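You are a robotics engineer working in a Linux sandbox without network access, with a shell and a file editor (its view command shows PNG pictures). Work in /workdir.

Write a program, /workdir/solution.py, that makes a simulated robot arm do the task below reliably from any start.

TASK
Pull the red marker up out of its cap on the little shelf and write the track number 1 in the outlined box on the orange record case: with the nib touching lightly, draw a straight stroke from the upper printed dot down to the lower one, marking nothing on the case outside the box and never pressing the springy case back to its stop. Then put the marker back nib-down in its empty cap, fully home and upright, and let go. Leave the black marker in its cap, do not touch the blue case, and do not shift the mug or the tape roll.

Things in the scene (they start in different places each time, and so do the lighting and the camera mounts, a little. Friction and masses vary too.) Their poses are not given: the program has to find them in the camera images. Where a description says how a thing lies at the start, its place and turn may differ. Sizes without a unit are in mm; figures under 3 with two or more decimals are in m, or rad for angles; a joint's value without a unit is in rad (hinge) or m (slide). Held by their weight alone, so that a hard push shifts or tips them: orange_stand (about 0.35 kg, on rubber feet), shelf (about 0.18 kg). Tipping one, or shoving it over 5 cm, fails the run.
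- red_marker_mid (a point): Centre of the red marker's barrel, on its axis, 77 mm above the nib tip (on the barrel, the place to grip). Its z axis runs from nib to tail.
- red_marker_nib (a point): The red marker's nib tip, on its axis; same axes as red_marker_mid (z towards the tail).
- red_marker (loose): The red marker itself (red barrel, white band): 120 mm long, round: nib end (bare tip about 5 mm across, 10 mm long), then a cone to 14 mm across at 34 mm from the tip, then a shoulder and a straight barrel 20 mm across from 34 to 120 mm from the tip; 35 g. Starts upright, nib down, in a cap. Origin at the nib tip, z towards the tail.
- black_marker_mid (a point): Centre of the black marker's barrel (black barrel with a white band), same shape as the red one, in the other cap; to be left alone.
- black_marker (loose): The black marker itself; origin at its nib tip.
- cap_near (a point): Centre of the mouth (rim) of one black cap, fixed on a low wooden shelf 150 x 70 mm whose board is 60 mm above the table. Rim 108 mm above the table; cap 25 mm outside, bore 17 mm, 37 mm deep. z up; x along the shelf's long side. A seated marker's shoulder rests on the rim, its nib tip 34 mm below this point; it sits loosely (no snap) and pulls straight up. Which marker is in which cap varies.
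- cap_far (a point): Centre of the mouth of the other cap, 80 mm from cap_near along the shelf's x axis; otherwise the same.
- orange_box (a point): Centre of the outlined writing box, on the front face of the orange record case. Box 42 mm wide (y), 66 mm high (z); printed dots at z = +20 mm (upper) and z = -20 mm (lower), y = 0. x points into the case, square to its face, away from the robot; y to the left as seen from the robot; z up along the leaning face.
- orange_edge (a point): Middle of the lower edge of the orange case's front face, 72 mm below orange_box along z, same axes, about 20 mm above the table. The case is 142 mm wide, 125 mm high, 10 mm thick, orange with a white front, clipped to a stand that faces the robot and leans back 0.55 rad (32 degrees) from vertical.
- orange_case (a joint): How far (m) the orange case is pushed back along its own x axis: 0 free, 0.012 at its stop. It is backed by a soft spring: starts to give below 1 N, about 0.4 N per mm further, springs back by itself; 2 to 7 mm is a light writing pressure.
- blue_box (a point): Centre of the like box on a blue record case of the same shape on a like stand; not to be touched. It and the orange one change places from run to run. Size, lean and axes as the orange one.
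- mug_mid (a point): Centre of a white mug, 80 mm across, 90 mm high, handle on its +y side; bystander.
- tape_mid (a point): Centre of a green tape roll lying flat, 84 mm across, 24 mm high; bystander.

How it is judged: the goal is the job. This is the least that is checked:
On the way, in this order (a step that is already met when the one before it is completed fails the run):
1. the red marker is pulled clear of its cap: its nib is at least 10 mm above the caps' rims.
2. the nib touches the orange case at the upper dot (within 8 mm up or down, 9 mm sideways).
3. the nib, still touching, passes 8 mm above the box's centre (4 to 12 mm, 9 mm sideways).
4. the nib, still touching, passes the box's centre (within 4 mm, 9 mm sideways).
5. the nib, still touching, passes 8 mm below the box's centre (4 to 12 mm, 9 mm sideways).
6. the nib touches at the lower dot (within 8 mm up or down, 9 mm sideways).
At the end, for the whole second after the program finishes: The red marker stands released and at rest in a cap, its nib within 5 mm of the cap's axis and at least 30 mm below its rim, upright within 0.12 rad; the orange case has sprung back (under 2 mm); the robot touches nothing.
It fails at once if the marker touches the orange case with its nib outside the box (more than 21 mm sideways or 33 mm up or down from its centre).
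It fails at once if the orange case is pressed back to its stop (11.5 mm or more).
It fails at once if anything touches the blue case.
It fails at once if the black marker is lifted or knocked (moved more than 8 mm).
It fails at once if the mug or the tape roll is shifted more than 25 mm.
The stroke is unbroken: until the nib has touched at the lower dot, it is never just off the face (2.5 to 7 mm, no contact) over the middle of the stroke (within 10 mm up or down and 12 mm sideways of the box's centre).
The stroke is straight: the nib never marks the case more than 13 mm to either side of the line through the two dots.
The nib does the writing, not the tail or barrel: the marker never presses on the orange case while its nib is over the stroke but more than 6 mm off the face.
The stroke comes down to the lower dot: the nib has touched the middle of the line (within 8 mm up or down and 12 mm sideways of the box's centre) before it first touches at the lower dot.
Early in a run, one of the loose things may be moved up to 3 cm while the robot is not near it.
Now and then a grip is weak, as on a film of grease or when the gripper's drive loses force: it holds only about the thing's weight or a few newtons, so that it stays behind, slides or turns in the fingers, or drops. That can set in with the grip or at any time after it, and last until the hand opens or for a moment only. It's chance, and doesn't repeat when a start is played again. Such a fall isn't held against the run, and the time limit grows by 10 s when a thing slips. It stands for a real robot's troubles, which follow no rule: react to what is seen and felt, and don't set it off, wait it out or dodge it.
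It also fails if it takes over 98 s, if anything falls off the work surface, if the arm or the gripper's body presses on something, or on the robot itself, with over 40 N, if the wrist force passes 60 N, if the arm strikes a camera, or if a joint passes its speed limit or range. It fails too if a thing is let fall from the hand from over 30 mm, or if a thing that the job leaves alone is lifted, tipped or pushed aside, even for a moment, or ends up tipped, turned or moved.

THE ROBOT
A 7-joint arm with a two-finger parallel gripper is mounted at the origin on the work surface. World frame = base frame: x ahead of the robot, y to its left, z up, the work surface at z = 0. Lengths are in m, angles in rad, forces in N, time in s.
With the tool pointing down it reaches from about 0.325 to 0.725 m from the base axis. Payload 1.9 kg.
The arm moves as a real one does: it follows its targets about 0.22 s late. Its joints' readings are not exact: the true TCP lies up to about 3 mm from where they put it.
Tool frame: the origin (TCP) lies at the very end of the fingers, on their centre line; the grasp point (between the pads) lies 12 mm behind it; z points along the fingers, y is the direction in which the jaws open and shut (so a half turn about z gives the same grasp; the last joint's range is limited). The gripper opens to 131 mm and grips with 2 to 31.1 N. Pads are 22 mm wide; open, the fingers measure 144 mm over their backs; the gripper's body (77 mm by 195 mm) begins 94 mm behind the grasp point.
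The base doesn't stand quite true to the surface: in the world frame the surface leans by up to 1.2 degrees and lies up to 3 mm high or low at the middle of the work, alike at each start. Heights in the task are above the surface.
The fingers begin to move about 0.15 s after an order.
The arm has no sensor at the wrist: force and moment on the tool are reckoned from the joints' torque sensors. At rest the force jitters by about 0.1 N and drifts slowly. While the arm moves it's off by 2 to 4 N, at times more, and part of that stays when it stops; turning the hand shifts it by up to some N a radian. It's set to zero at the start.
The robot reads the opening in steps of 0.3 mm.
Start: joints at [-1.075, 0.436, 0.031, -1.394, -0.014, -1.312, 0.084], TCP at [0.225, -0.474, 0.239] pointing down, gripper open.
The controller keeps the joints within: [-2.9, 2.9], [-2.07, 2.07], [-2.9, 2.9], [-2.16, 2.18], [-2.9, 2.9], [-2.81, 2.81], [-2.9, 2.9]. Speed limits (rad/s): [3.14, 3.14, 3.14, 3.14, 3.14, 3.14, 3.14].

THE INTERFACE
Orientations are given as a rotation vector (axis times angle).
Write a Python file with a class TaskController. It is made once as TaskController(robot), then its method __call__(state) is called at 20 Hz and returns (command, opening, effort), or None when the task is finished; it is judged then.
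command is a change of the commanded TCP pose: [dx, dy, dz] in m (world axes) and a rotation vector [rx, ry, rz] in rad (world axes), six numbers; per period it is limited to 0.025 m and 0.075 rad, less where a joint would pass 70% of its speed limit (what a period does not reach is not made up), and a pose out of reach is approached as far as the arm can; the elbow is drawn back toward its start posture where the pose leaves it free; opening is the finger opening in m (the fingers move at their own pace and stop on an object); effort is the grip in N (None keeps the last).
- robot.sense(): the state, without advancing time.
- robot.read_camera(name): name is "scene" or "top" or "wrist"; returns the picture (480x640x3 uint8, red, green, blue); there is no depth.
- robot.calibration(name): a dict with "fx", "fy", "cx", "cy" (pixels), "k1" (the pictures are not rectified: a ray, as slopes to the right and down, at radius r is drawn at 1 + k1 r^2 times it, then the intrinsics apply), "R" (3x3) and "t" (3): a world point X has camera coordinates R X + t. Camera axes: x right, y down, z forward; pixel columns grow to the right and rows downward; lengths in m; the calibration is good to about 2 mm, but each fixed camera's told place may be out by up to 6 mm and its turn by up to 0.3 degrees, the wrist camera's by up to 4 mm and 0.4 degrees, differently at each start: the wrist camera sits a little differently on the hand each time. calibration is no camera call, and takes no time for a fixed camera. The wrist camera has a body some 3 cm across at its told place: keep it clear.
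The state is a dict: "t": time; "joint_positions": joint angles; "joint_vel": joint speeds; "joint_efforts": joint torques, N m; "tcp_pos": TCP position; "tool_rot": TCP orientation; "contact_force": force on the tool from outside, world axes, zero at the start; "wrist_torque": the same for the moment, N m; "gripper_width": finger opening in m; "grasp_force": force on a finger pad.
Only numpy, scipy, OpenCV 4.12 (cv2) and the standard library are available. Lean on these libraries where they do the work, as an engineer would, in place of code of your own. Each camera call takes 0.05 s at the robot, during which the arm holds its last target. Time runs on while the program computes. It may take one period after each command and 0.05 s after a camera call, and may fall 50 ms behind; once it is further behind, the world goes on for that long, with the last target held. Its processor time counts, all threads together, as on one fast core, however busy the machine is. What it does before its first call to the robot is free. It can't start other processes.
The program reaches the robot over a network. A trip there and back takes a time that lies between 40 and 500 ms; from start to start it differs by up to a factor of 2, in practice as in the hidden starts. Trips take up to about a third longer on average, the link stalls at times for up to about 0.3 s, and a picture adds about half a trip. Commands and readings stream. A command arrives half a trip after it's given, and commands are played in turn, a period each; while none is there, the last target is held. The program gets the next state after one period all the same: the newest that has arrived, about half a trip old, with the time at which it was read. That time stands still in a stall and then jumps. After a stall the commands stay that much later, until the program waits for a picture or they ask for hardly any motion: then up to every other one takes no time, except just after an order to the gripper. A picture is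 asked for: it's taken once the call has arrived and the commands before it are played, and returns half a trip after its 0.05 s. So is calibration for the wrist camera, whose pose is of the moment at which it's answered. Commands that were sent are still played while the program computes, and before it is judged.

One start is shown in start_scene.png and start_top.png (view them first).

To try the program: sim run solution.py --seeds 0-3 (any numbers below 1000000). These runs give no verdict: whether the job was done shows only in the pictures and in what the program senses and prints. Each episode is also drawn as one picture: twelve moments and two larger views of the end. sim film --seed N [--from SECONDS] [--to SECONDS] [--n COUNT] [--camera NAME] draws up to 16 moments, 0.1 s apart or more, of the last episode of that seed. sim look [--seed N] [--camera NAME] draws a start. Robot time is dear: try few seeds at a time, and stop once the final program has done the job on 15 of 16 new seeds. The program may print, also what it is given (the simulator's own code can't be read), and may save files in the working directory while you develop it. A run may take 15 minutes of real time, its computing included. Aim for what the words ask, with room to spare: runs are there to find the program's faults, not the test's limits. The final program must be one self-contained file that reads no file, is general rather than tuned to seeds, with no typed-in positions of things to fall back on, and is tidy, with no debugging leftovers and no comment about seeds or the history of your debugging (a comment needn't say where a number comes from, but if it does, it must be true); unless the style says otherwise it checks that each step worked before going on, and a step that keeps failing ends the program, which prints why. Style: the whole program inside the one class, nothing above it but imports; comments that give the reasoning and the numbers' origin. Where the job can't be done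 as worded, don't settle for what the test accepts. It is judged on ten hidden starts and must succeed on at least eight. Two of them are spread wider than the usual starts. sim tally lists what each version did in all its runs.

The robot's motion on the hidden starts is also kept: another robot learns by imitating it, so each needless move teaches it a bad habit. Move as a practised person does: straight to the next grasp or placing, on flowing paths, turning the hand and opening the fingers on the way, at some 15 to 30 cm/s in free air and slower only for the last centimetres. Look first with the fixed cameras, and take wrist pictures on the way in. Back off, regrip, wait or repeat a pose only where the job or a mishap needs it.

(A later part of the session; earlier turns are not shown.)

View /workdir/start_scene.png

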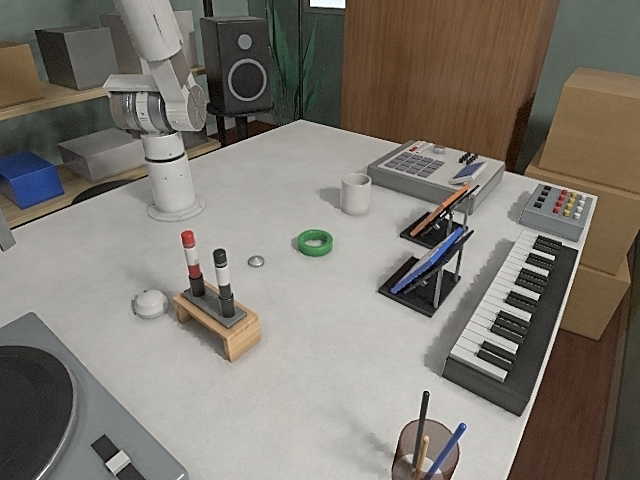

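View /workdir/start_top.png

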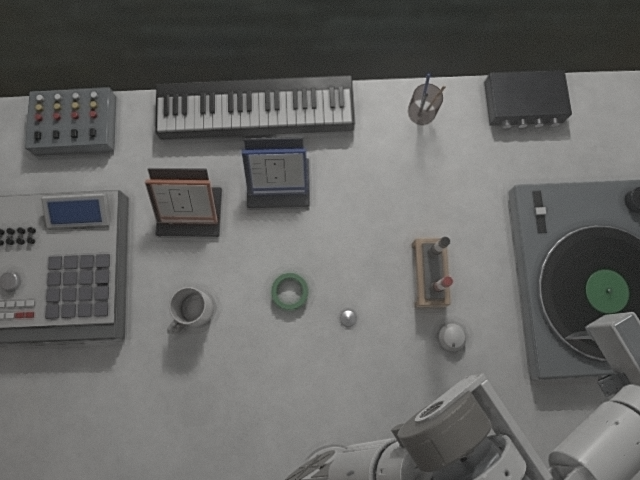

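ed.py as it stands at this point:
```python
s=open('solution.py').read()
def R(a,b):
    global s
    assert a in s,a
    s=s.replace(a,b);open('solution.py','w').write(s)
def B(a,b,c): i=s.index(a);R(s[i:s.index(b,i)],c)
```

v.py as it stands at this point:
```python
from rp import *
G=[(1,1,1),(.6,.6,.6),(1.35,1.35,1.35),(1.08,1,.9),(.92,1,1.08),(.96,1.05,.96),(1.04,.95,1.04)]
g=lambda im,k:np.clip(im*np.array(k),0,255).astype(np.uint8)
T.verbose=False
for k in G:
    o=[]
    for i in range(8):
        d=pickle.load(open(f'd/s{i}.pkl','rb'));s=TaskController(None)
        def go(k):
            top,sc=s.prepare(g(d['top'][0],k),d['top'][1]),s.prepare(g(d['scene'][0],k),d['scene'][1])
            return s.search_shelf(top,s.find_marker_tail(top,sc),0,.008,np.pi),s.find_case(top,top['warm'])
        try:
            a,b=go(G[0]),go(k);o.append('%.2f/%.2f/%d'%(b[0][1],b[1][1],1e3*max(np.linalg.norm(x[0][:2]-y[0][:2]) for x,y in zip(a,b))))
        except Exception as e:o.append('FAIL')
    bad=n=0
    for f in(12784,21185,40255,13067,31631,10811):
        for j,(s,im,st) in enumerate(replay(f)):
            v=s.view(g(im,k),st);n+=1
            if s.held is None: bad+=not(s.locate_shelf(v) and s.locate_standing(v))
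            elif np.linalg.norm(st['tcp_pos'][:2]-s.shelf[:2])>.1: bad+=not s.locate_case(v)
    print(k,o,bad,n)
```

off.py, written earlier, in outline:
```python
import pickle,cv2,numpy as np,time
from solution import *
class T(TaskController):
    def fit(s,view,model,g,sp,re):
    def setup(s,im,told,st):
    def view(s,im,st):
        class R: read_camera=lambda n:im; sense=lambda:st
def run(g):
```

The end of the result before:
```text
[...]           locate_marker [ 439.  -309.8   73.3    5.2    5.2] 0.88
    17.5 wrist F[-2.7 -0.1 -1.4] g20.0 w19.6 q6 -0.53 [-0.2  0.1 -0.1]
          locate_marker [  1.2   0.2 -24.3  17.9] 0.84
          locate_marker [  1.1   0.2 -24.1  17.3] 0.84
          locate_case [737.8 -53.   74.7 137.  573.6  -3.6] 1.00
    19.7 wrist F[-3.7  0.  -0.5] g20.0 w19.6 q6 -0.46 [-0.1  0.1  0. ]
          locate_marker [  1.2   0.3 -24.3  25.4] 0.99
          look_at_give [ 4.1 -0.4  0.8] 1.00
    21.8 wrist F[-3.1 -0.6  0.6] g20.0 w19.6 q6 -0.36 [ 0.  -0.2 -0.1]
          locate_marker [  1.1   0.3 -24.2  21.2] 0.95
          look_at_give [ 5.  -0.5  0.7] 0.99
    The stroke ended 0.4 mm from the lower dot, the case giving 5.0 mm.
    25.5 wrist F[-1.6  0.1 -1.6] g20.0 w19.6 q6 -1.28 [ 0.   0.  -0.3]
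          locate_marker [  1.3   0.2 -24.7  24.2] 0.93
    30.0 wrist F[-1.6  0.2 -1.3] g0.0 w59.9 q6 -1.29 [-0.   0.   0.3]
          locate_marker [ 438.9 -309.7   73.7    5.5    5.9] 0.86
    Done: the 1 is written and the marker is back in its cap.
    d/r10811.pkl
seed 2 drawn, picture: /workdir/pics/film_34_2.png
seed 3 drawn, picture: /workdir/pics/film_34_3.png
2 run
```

```bash
cd /workdir; sim film --seed 2 --from 9.0 --to 10.4 --n 12 --camera wrist
```

View /workdir/pics/film_34_2.png

```text
picture: /workdir/pics/part_0_2.png
```

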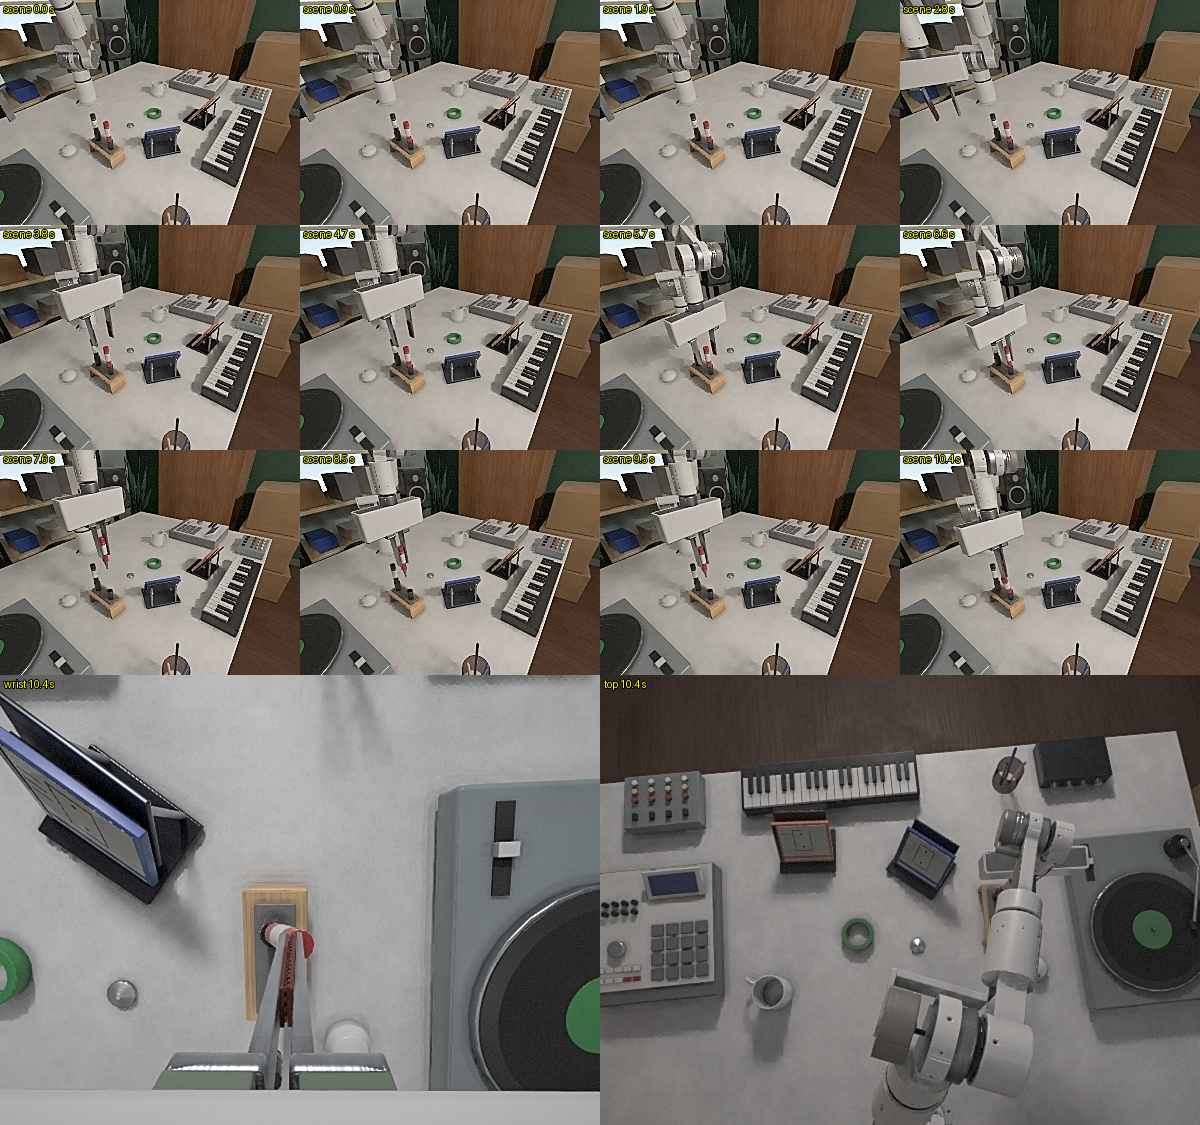

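```bash
cd /workdir; python3 - <<'E'
from ed import *
R("(hue >= 5) & (hue <= 22) & (saturation > 48)","(hue >= 4) & (hue <= 22) & (saturation > 40)")
R("marker 1, orange case 9, wood 13 to 17.","marker about 1, orange case 9, wood 13.")
E
python3 v.py | cut -c1-190; sim run solution.py --seeds 200-207
```

```text
(1, 1, 1) ['0.80/0.90/0', '0.56/0.82/0', '0.78/0.89/0', '0.72/0.84/0', '0.72/0.88/0', '0.78/0.85/0', '0.71/0.87/0', '0.78/0.84/0'] 0 50
(0.6, 0.6, 0.6) ['0.80/0.90/1', '0.58/0.83/2', '0.79/0.89/1', '0.72/0.84/2', '0.83/0.85/1', '0.69/0.64/1', '0.64/0.86/0', '0.74/0.85/0'] 0 50
(1.35, 1.35, 1.35) ['0.80/0.89/1', '0.57/0.83/0', '0.77/0.88/1', '0.72/0.85/1', '0.76/0.87/0', '0.78/0.85/1', '0.68/0.87/0', '0.77/0.85/0'] 0 50
(1.08, 1, 0.9) ['0.80/0.89/0', '0.57/0.82/1', '0.78/0.87/1', '0.71/0.85/1', '0.73/0.87/2', '0.80/0.85/1', '0.70/0.85/0', '0.78/0.84/0'] 0 50
(0.92, 1, 1.08) ['0.80/0.90/0', '0.55/0.84/1', '0.77/0.89/0', '0.71/0.85/1', '0.72/0.86/1', '0.77/0.83/1', '0.66/0.86/1', '0.78/0.84/0'] 0 50
(0.96, 1.05, 0.96) ['0.80/0.89/0', '0.57/0.84/2', '0.77/0.88/0', '0.72/0.84/0', '0.73/0.86/1', '0.78/0.85/1', '0.69/0.86/1', '0.78/0.85/1'] 0 50
(1.04, 0.95, 1.04) ['0.80/0.90/0', '0.55/0.84/2', '0.77/0.88/1', '0.72/0.84/0', '0.74/0.87/1', '0.80/0.83/1', '0.71/0.85/0', '0.78/0.84/0'] 0 50
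seed 200: ran (31.03 s, 0.42 s of it while the program computed)
  peaks (forces smoothed over 0.04 s; joint_speed as a share of its limit): {'wrist_N': 7.06, 'joint_speed': 0.25}
  printed:
    The stroke ended 0.4 mm from the lower dot, the case giving 5.0 mm.
    Done: the 1 is written and the marker is back in its cap.
seed 201: ran (26.93 s, 0.25 s of it while the program computed)
  peaks (forces smoothed over 0.04 s; joint_speed as a share of its limit): {'wrist_N': 6.77, 'joint_speed': 0.35}
  printed:
    The stroke ended 0.6 mm from the lower dot, the case giving 4.7 mm.
    Done: the 1 is written and the marker is back in its cap.
seed 202: ran (26.95 s, 0.3 s of it while the program computed)
  peaks (forces smoothed over 0.04 s; joint_speed as a share of its limit): {'wrist_N': 2.5, 'joint_speed': 0.33}
  printed:
    The stroke ended 0.7 mm from the lower dot, the case giving 5.3 mm.
    Done: the 1 is written and the marker is back in its cap.
seed 203: ran (27.57 s, 0.05 s of it while the program computed)
  peaks (forces smoothed over 0.04 s; joint_speed as a share of its limit): {'wrist_N': 5.53, 'joint_speed': 0.33}
  printed:
    The stroke ended 0.6 mm from the lower dot, the case giving 4.8 mm.
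    Done: the 1 is written and the marker is back in its cap.
seed 204: ran (28.17 s, 0.14 s of it while the program computed)
  peaks (forces smoothed over 0.04 s; joint_speed as a share of its limit): {'wrist_N': 2.23, 'joint_speed': 0.27}
  printed:
    The stroke ended 0.9 mm from the lower dot, the case giving 4.9 mm.
    Done: the 1 is written and the marker is back in its cap.
seed 205: ran (26.89 s, 0.39 s of it while the program computed)
  peaks (forces smoothed over 0.04 s; joint_speed as a share of its limit): {'wrist_N': 6.65, 'joint_speed': 0.28}
  printed:
    The stroke ended 1.0 mm from the lower dot, the case giving 5.1 mm.
    Done: the 1 is written and the marker is back in its cap.
seed 206: ran (28.74 s, 0.27 s of it while the program computed)
  peaks (forces smoothed over 0.04 s; joint_speed as a share of its limit): {'wrist_N': 6.53, 'joint_speed': 0.34}
  printed:
    The stroke ended 1.2 mm from the lower dot, the case giving 4.8 mm.
    Done: the 1 is written and the marker is back in its cap.
seed 207: ran (28.6 s, 0.28 s of it while the program computed)
  peaks (forces smoothed over 0.04 s; joint_speed as a share of its limit): {'wrist_N': 2.07, 'joint_speed': 0.33}
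  printed:
    The stroke ended 0.9 mm from the lower dot, the case giving 4.3 mm.
    Done: the 1 is written and the marker is back in its cap.
seed 200 drawn, picture: /workdir/pics/film_42_200.png
seed 201 drawn, picture: /workdir/pics/film_42_201.png
seed 202 drawn, picture: /workdir/pics/film_42_202.png
seed 203 drawn, picture: /workdir/pics/film_42_203.png
seed 204 drawn, picture: /workdir/pics/film_42_204.png
seed 205 drawn, picture: /workdir/pics/film_42_205.png
seed 206 drawn, picture: /workdir/pics/film_42_206.png
seed 207 drawn, picture: /workdir/pics/film_42_207.png
8 run
```

```bash
cd /workdir; sim run solution.py --seeds 208-215 | grep -v drawn; sim tally; python3 - <<'E'
import cv2,glob,numpy as np
o=[cv2.resize(cv2.imread(glob.glob(f'pics/film_*_{i}.png')[0])[675:],(660,248),interpolation=cv2.INTER_AREA) for i in range(200,216)];o+=[o[0]*0]*2
cv2.imwrite('d/z.png',np.vstack([np.hstack(o[i:i+3]) for i in range(0,18,3)]))
E
```

View /workdir/d/z.png

```text
seed 208: ran (26.98 s, 0.11 s of it while the program computed)
  peaks (forces smoothed over 0.04 s; joint_speed as a share of its limit): {'wrist_N': 2.61, 'joint_speed': 0.28}
  printed:
    The stroke ended 0.7 mm from the lower dot, the case giving 5.2 mm.
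    Done: the 1 is written and the marker is back in its cap.
seed 209: ran (23.24 s, 0.42 s of it while the program computed)
  peaks (forces smoothed over 0.04 s; joint_speed as a share of its limit): {'wrist_N': 2.41, 'joint_speed': 0.45}
  printed:
    The stroke ended 0.8 mm from the lower dot, the case giving 5.2 mm.
    Done: the 1 is written and the marker is back in its cap.
seed 210: ran (25.62 s, 0.05 s of it while the program computed)
  peaks (forces smoothed over 0.04 s; joint_speed as a share of its limit): {'wrist_N': 1.88, 'joint_speed': 0.34}
  printed:
    The stroke ended 1.0 mm from the lower dot, the case giving 4.9 mm.
    Done: the 1 is written and the marker is back in its cap.
seed 211: ran (28.92 s, 0.31 s of it while the program computed)
  peaks (forces smoothed over 0.04 s; joint_speed as a share of its limit): {'wrist_N': 2.19, 'joint_speed': 0.29}
  printed:
    The stroke ended 0.6 mm from the lower dot, the case giving 5.9 mm.
    Done: the 1 is written and the marker is back in its cap.
seed 212: ran (24.23 s, 0.27 s of it while the program computed)
  peaks (forces smoothed over 0.04 s; joint_speed as a share of its limit): {'wrist_N': 2.61, 'joint_speed': 0.35}
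  printed:
    The stroke ended 0.5 mm from the lower dot, the case giving 5.2 mm.
    Done: the 1 is written and the marker is back in its cap.
seed 213: ran (2.27 s)
  peaks (forces smoothed over 0.04 s; joint_speed as a share of its limit): {'wrist_N': 0.02, 'joint_speed': 0.0}
  printed:
    Giving up: the shelf or the orange case is not to be seen from above.
seed 214: ran (29.89 s, 0.25 s of it while the program computed)
  peaks (forces smoothed over 0.04 s; joint_speed as a share of its limit): {'wrist_N': 8.18, 'joint_speed': 0.27}
  printed:
    The stroke ended 0.8 mm from the lower dot, the case giving 5.3 mm.
    Done: the 1 is written and the marker is back in its cap.
seed 215: ran (28.87 s, 0.29 s of it while the program computed)
  peaks (forces smoothed over 0.04 s; joint_speed as a share of its limit): {'wrist_N': 5.38, 'joint_speed': 0.29}
  printed:
    The stroke ended 0.8 mm from the lower dot, the case giving 4.9 mm.
    Done: the 1 is written and the marker is back in its cap.
8 run
version 1, probe.py: 8 runs, on seeds 0-7; peak wrist force 0 N, highest fall 0 mm, largest shift of a thing to be left alone 0 mm
version 2, ex.py: 2 runs, on seeds 3-4; peak wrist force 1 N, highest fall 0 mm, largest shift of a thing to be left alone 1 mm
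version 3, dev.py: 3 runs, on seeds 0-2; peak wrist force 10 N, highest fall 0 mm, largest shift of a thing to be left alone 2 mm
version 4, dev.py: 4 runs, on seeds 0-3; peak wrist force 17 N, highest fall 201 mm, largest shift of a thing to be left alone 2 mm
version 5, dev.py: 5 runs, on seeds 3-7; peak wrist force 35 N, highest fall 267 mm, largest shift of a thing to be left alone 20 mm
version 6, dev.py: 4 runs, on seeds 4,10-12; peak wrist force 7 N, highest fall 18 mm, largest shift of a thing to be left alone 1 mm
version 7, solution.py: 6 runs, on seeds 100-105; peak wrist force 7 N, highest fall 0 mm, largest shift of a thing to be left alone 0 mm
version 8, dev.py: 2 runs, on seeds 2-3; peak wrist force 62 N, highest fall 68 mm, largest shift of a thing to be left alone 1 mm
version 9, solution.py as it stands: 16 runs, on seeds 200-215; peak wrist force 8 N, highest fall 0 mm, largest shift of a thing to be left alone 0 mm
Traceback (most recent call last):
  File "<stdin>", line 2, in <module>
IndexError: list index out of range
```

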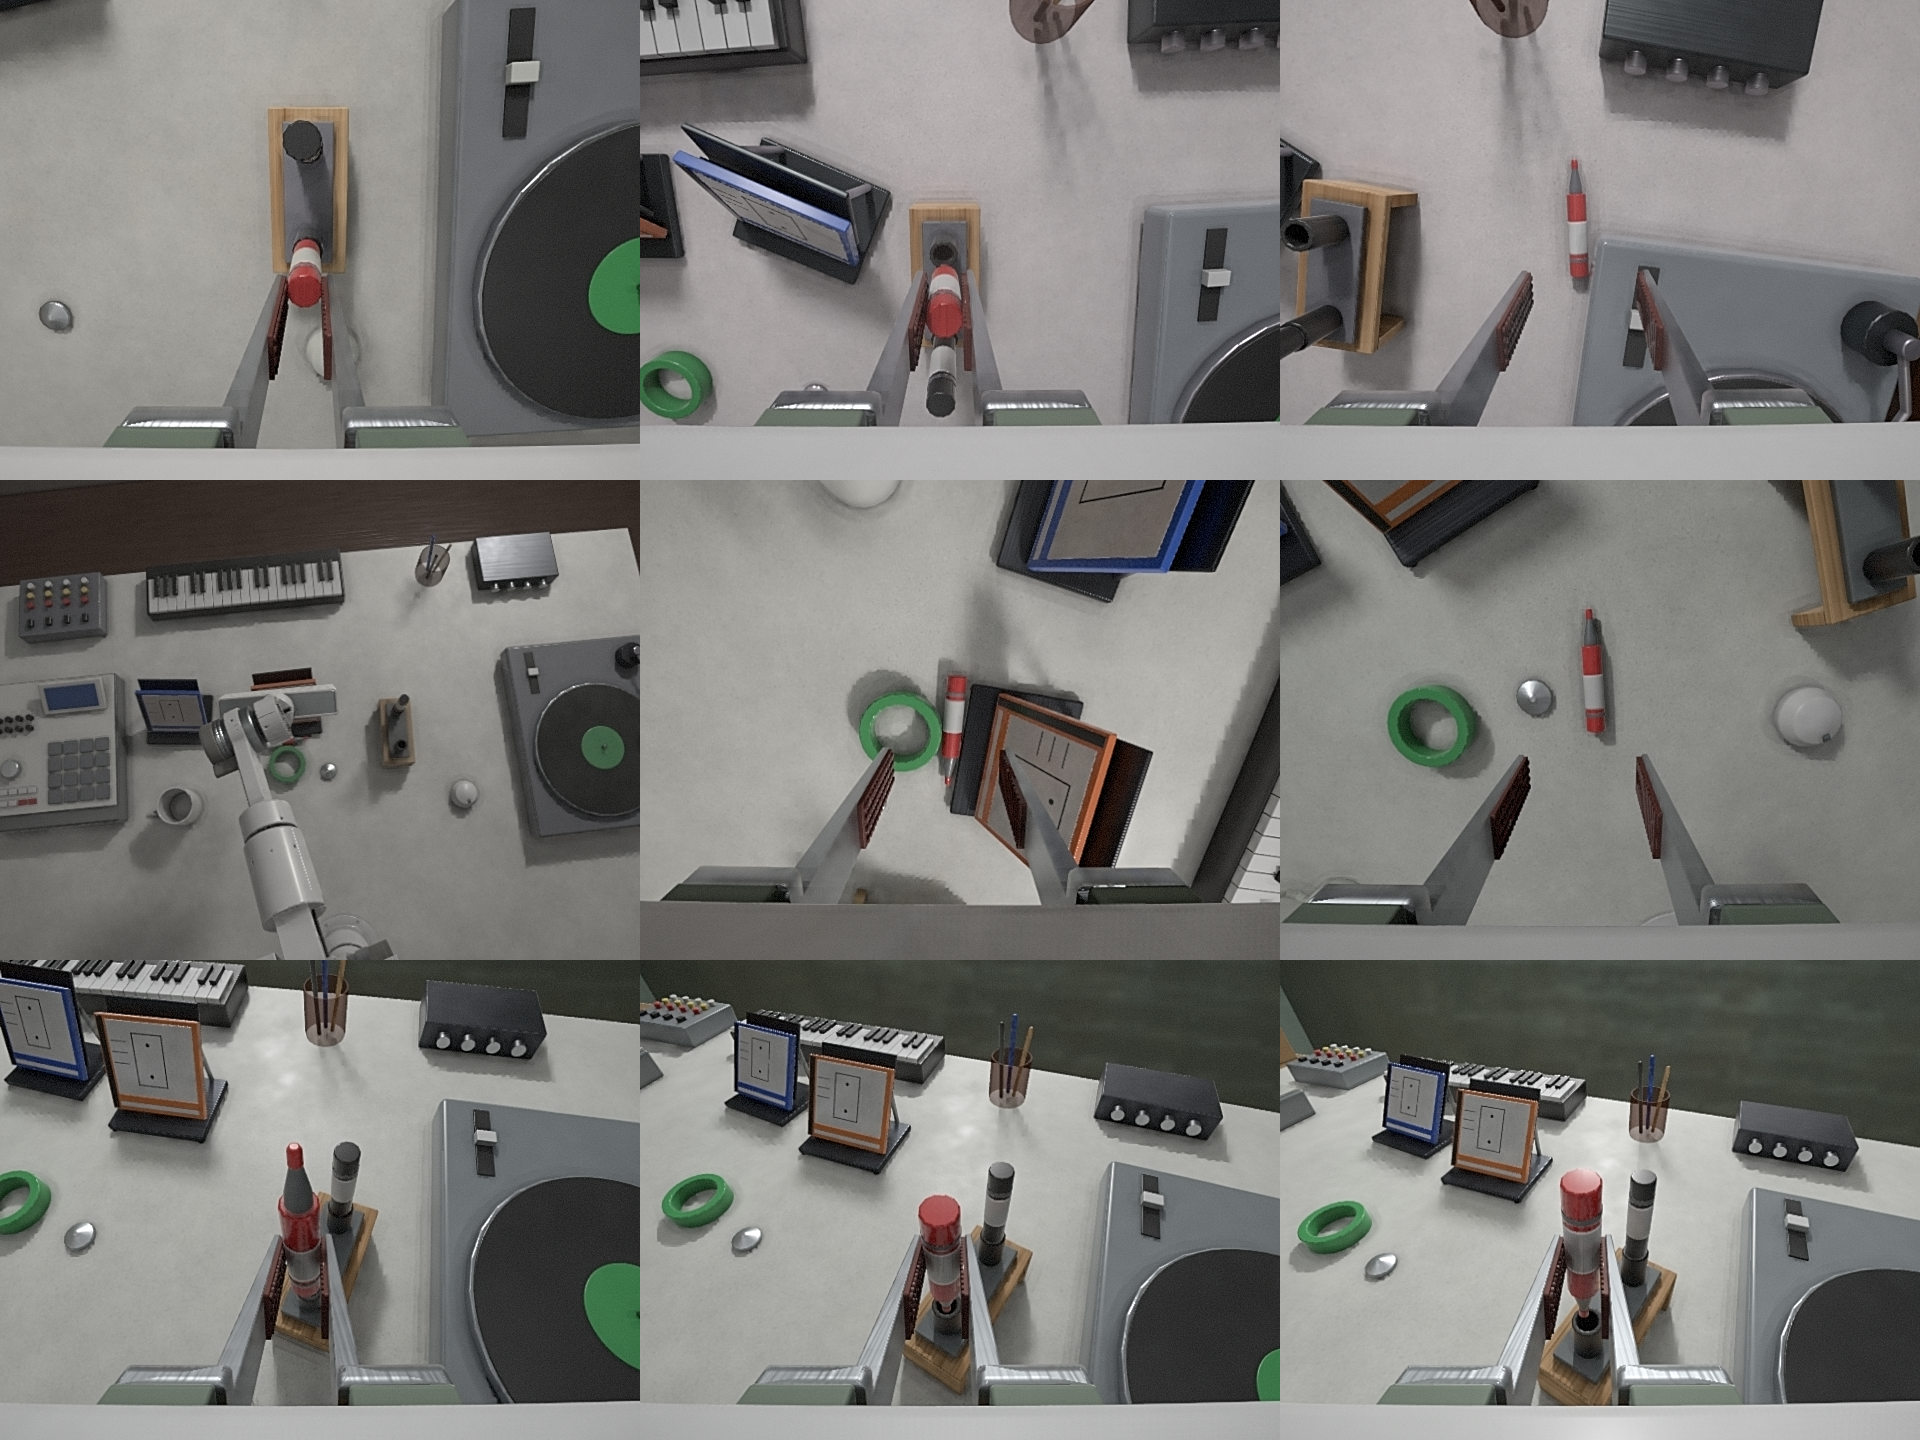

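```bash
cd /workdir; mkdir -p L; for c in top scene; do f=$(sim look --seed 213 --camera $c | awk '{print $2}'); cp $f L/213_$c.png; done; ls pics | tr '\n' ' '; cat > v.py <<'E'
from off import *
s=TaskController(None);d=pickle.load(open('d/s0.pkl','rb'));o=[]
for c in('top','scene'):
    im=cv2.imread(f'L/213_{c}.png');print(im.shape);v=s.prepare(im[...,::-1].copy(),d[c][1]);o+=[im,(np.dstack([0*v['red'],v['warm'],v['red']])*255).astype(np.uint8)]
    if c=='top':
        print(s.find_case(v,v['warm']))
        for p in s.at_height(v,s.blobs(v['red']>.5,25,400),.186):print(p,s.search_shelf(v,p,0,.008,np.pi)[1])
sheet(o,2)
E
python3 v.py
```

View /workdir/d/z.png

```text
film_10_3.png film_10_4.png film_13_0.png film_13_1.png film_13_2.png film_17_0.png film_17_1.png film_17_2.png film_17_3.png film_22_3.png film_22_4.png film_22_5.png film_22_6.png film_22_7.png film_26_10.png film_26_11.png film_26_12.png film_26_4.png film_32_100.png film_32_101.png film_32_102.png film_32_103.png film_32_104.png film_32_105.png film_34_2.png film_34_3.png film_42_200.png film_42_201.png film_42_202.png film_42_203.png film_42_204.png film_42_205.png film_42_206.png film_42_207.png film_50_208.png film_50_209.png film_50_210.png film_50_211.png film_50_212.png film_50_214.png film_50_215.png look_1.png look_2.png look_3.png part_0_2.png (480, 640, 3)
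(array([ 0.6039, -0.0623,  0.0814,  0.1   ,  0.55  ,  0.    ]), 0.41425714169932115)
[0.4147 0.6144 0.186 ] 0.0
[ 0.312  -0.2847  0.186 ] 0.40228744522648885
(480, 640, 3)
```

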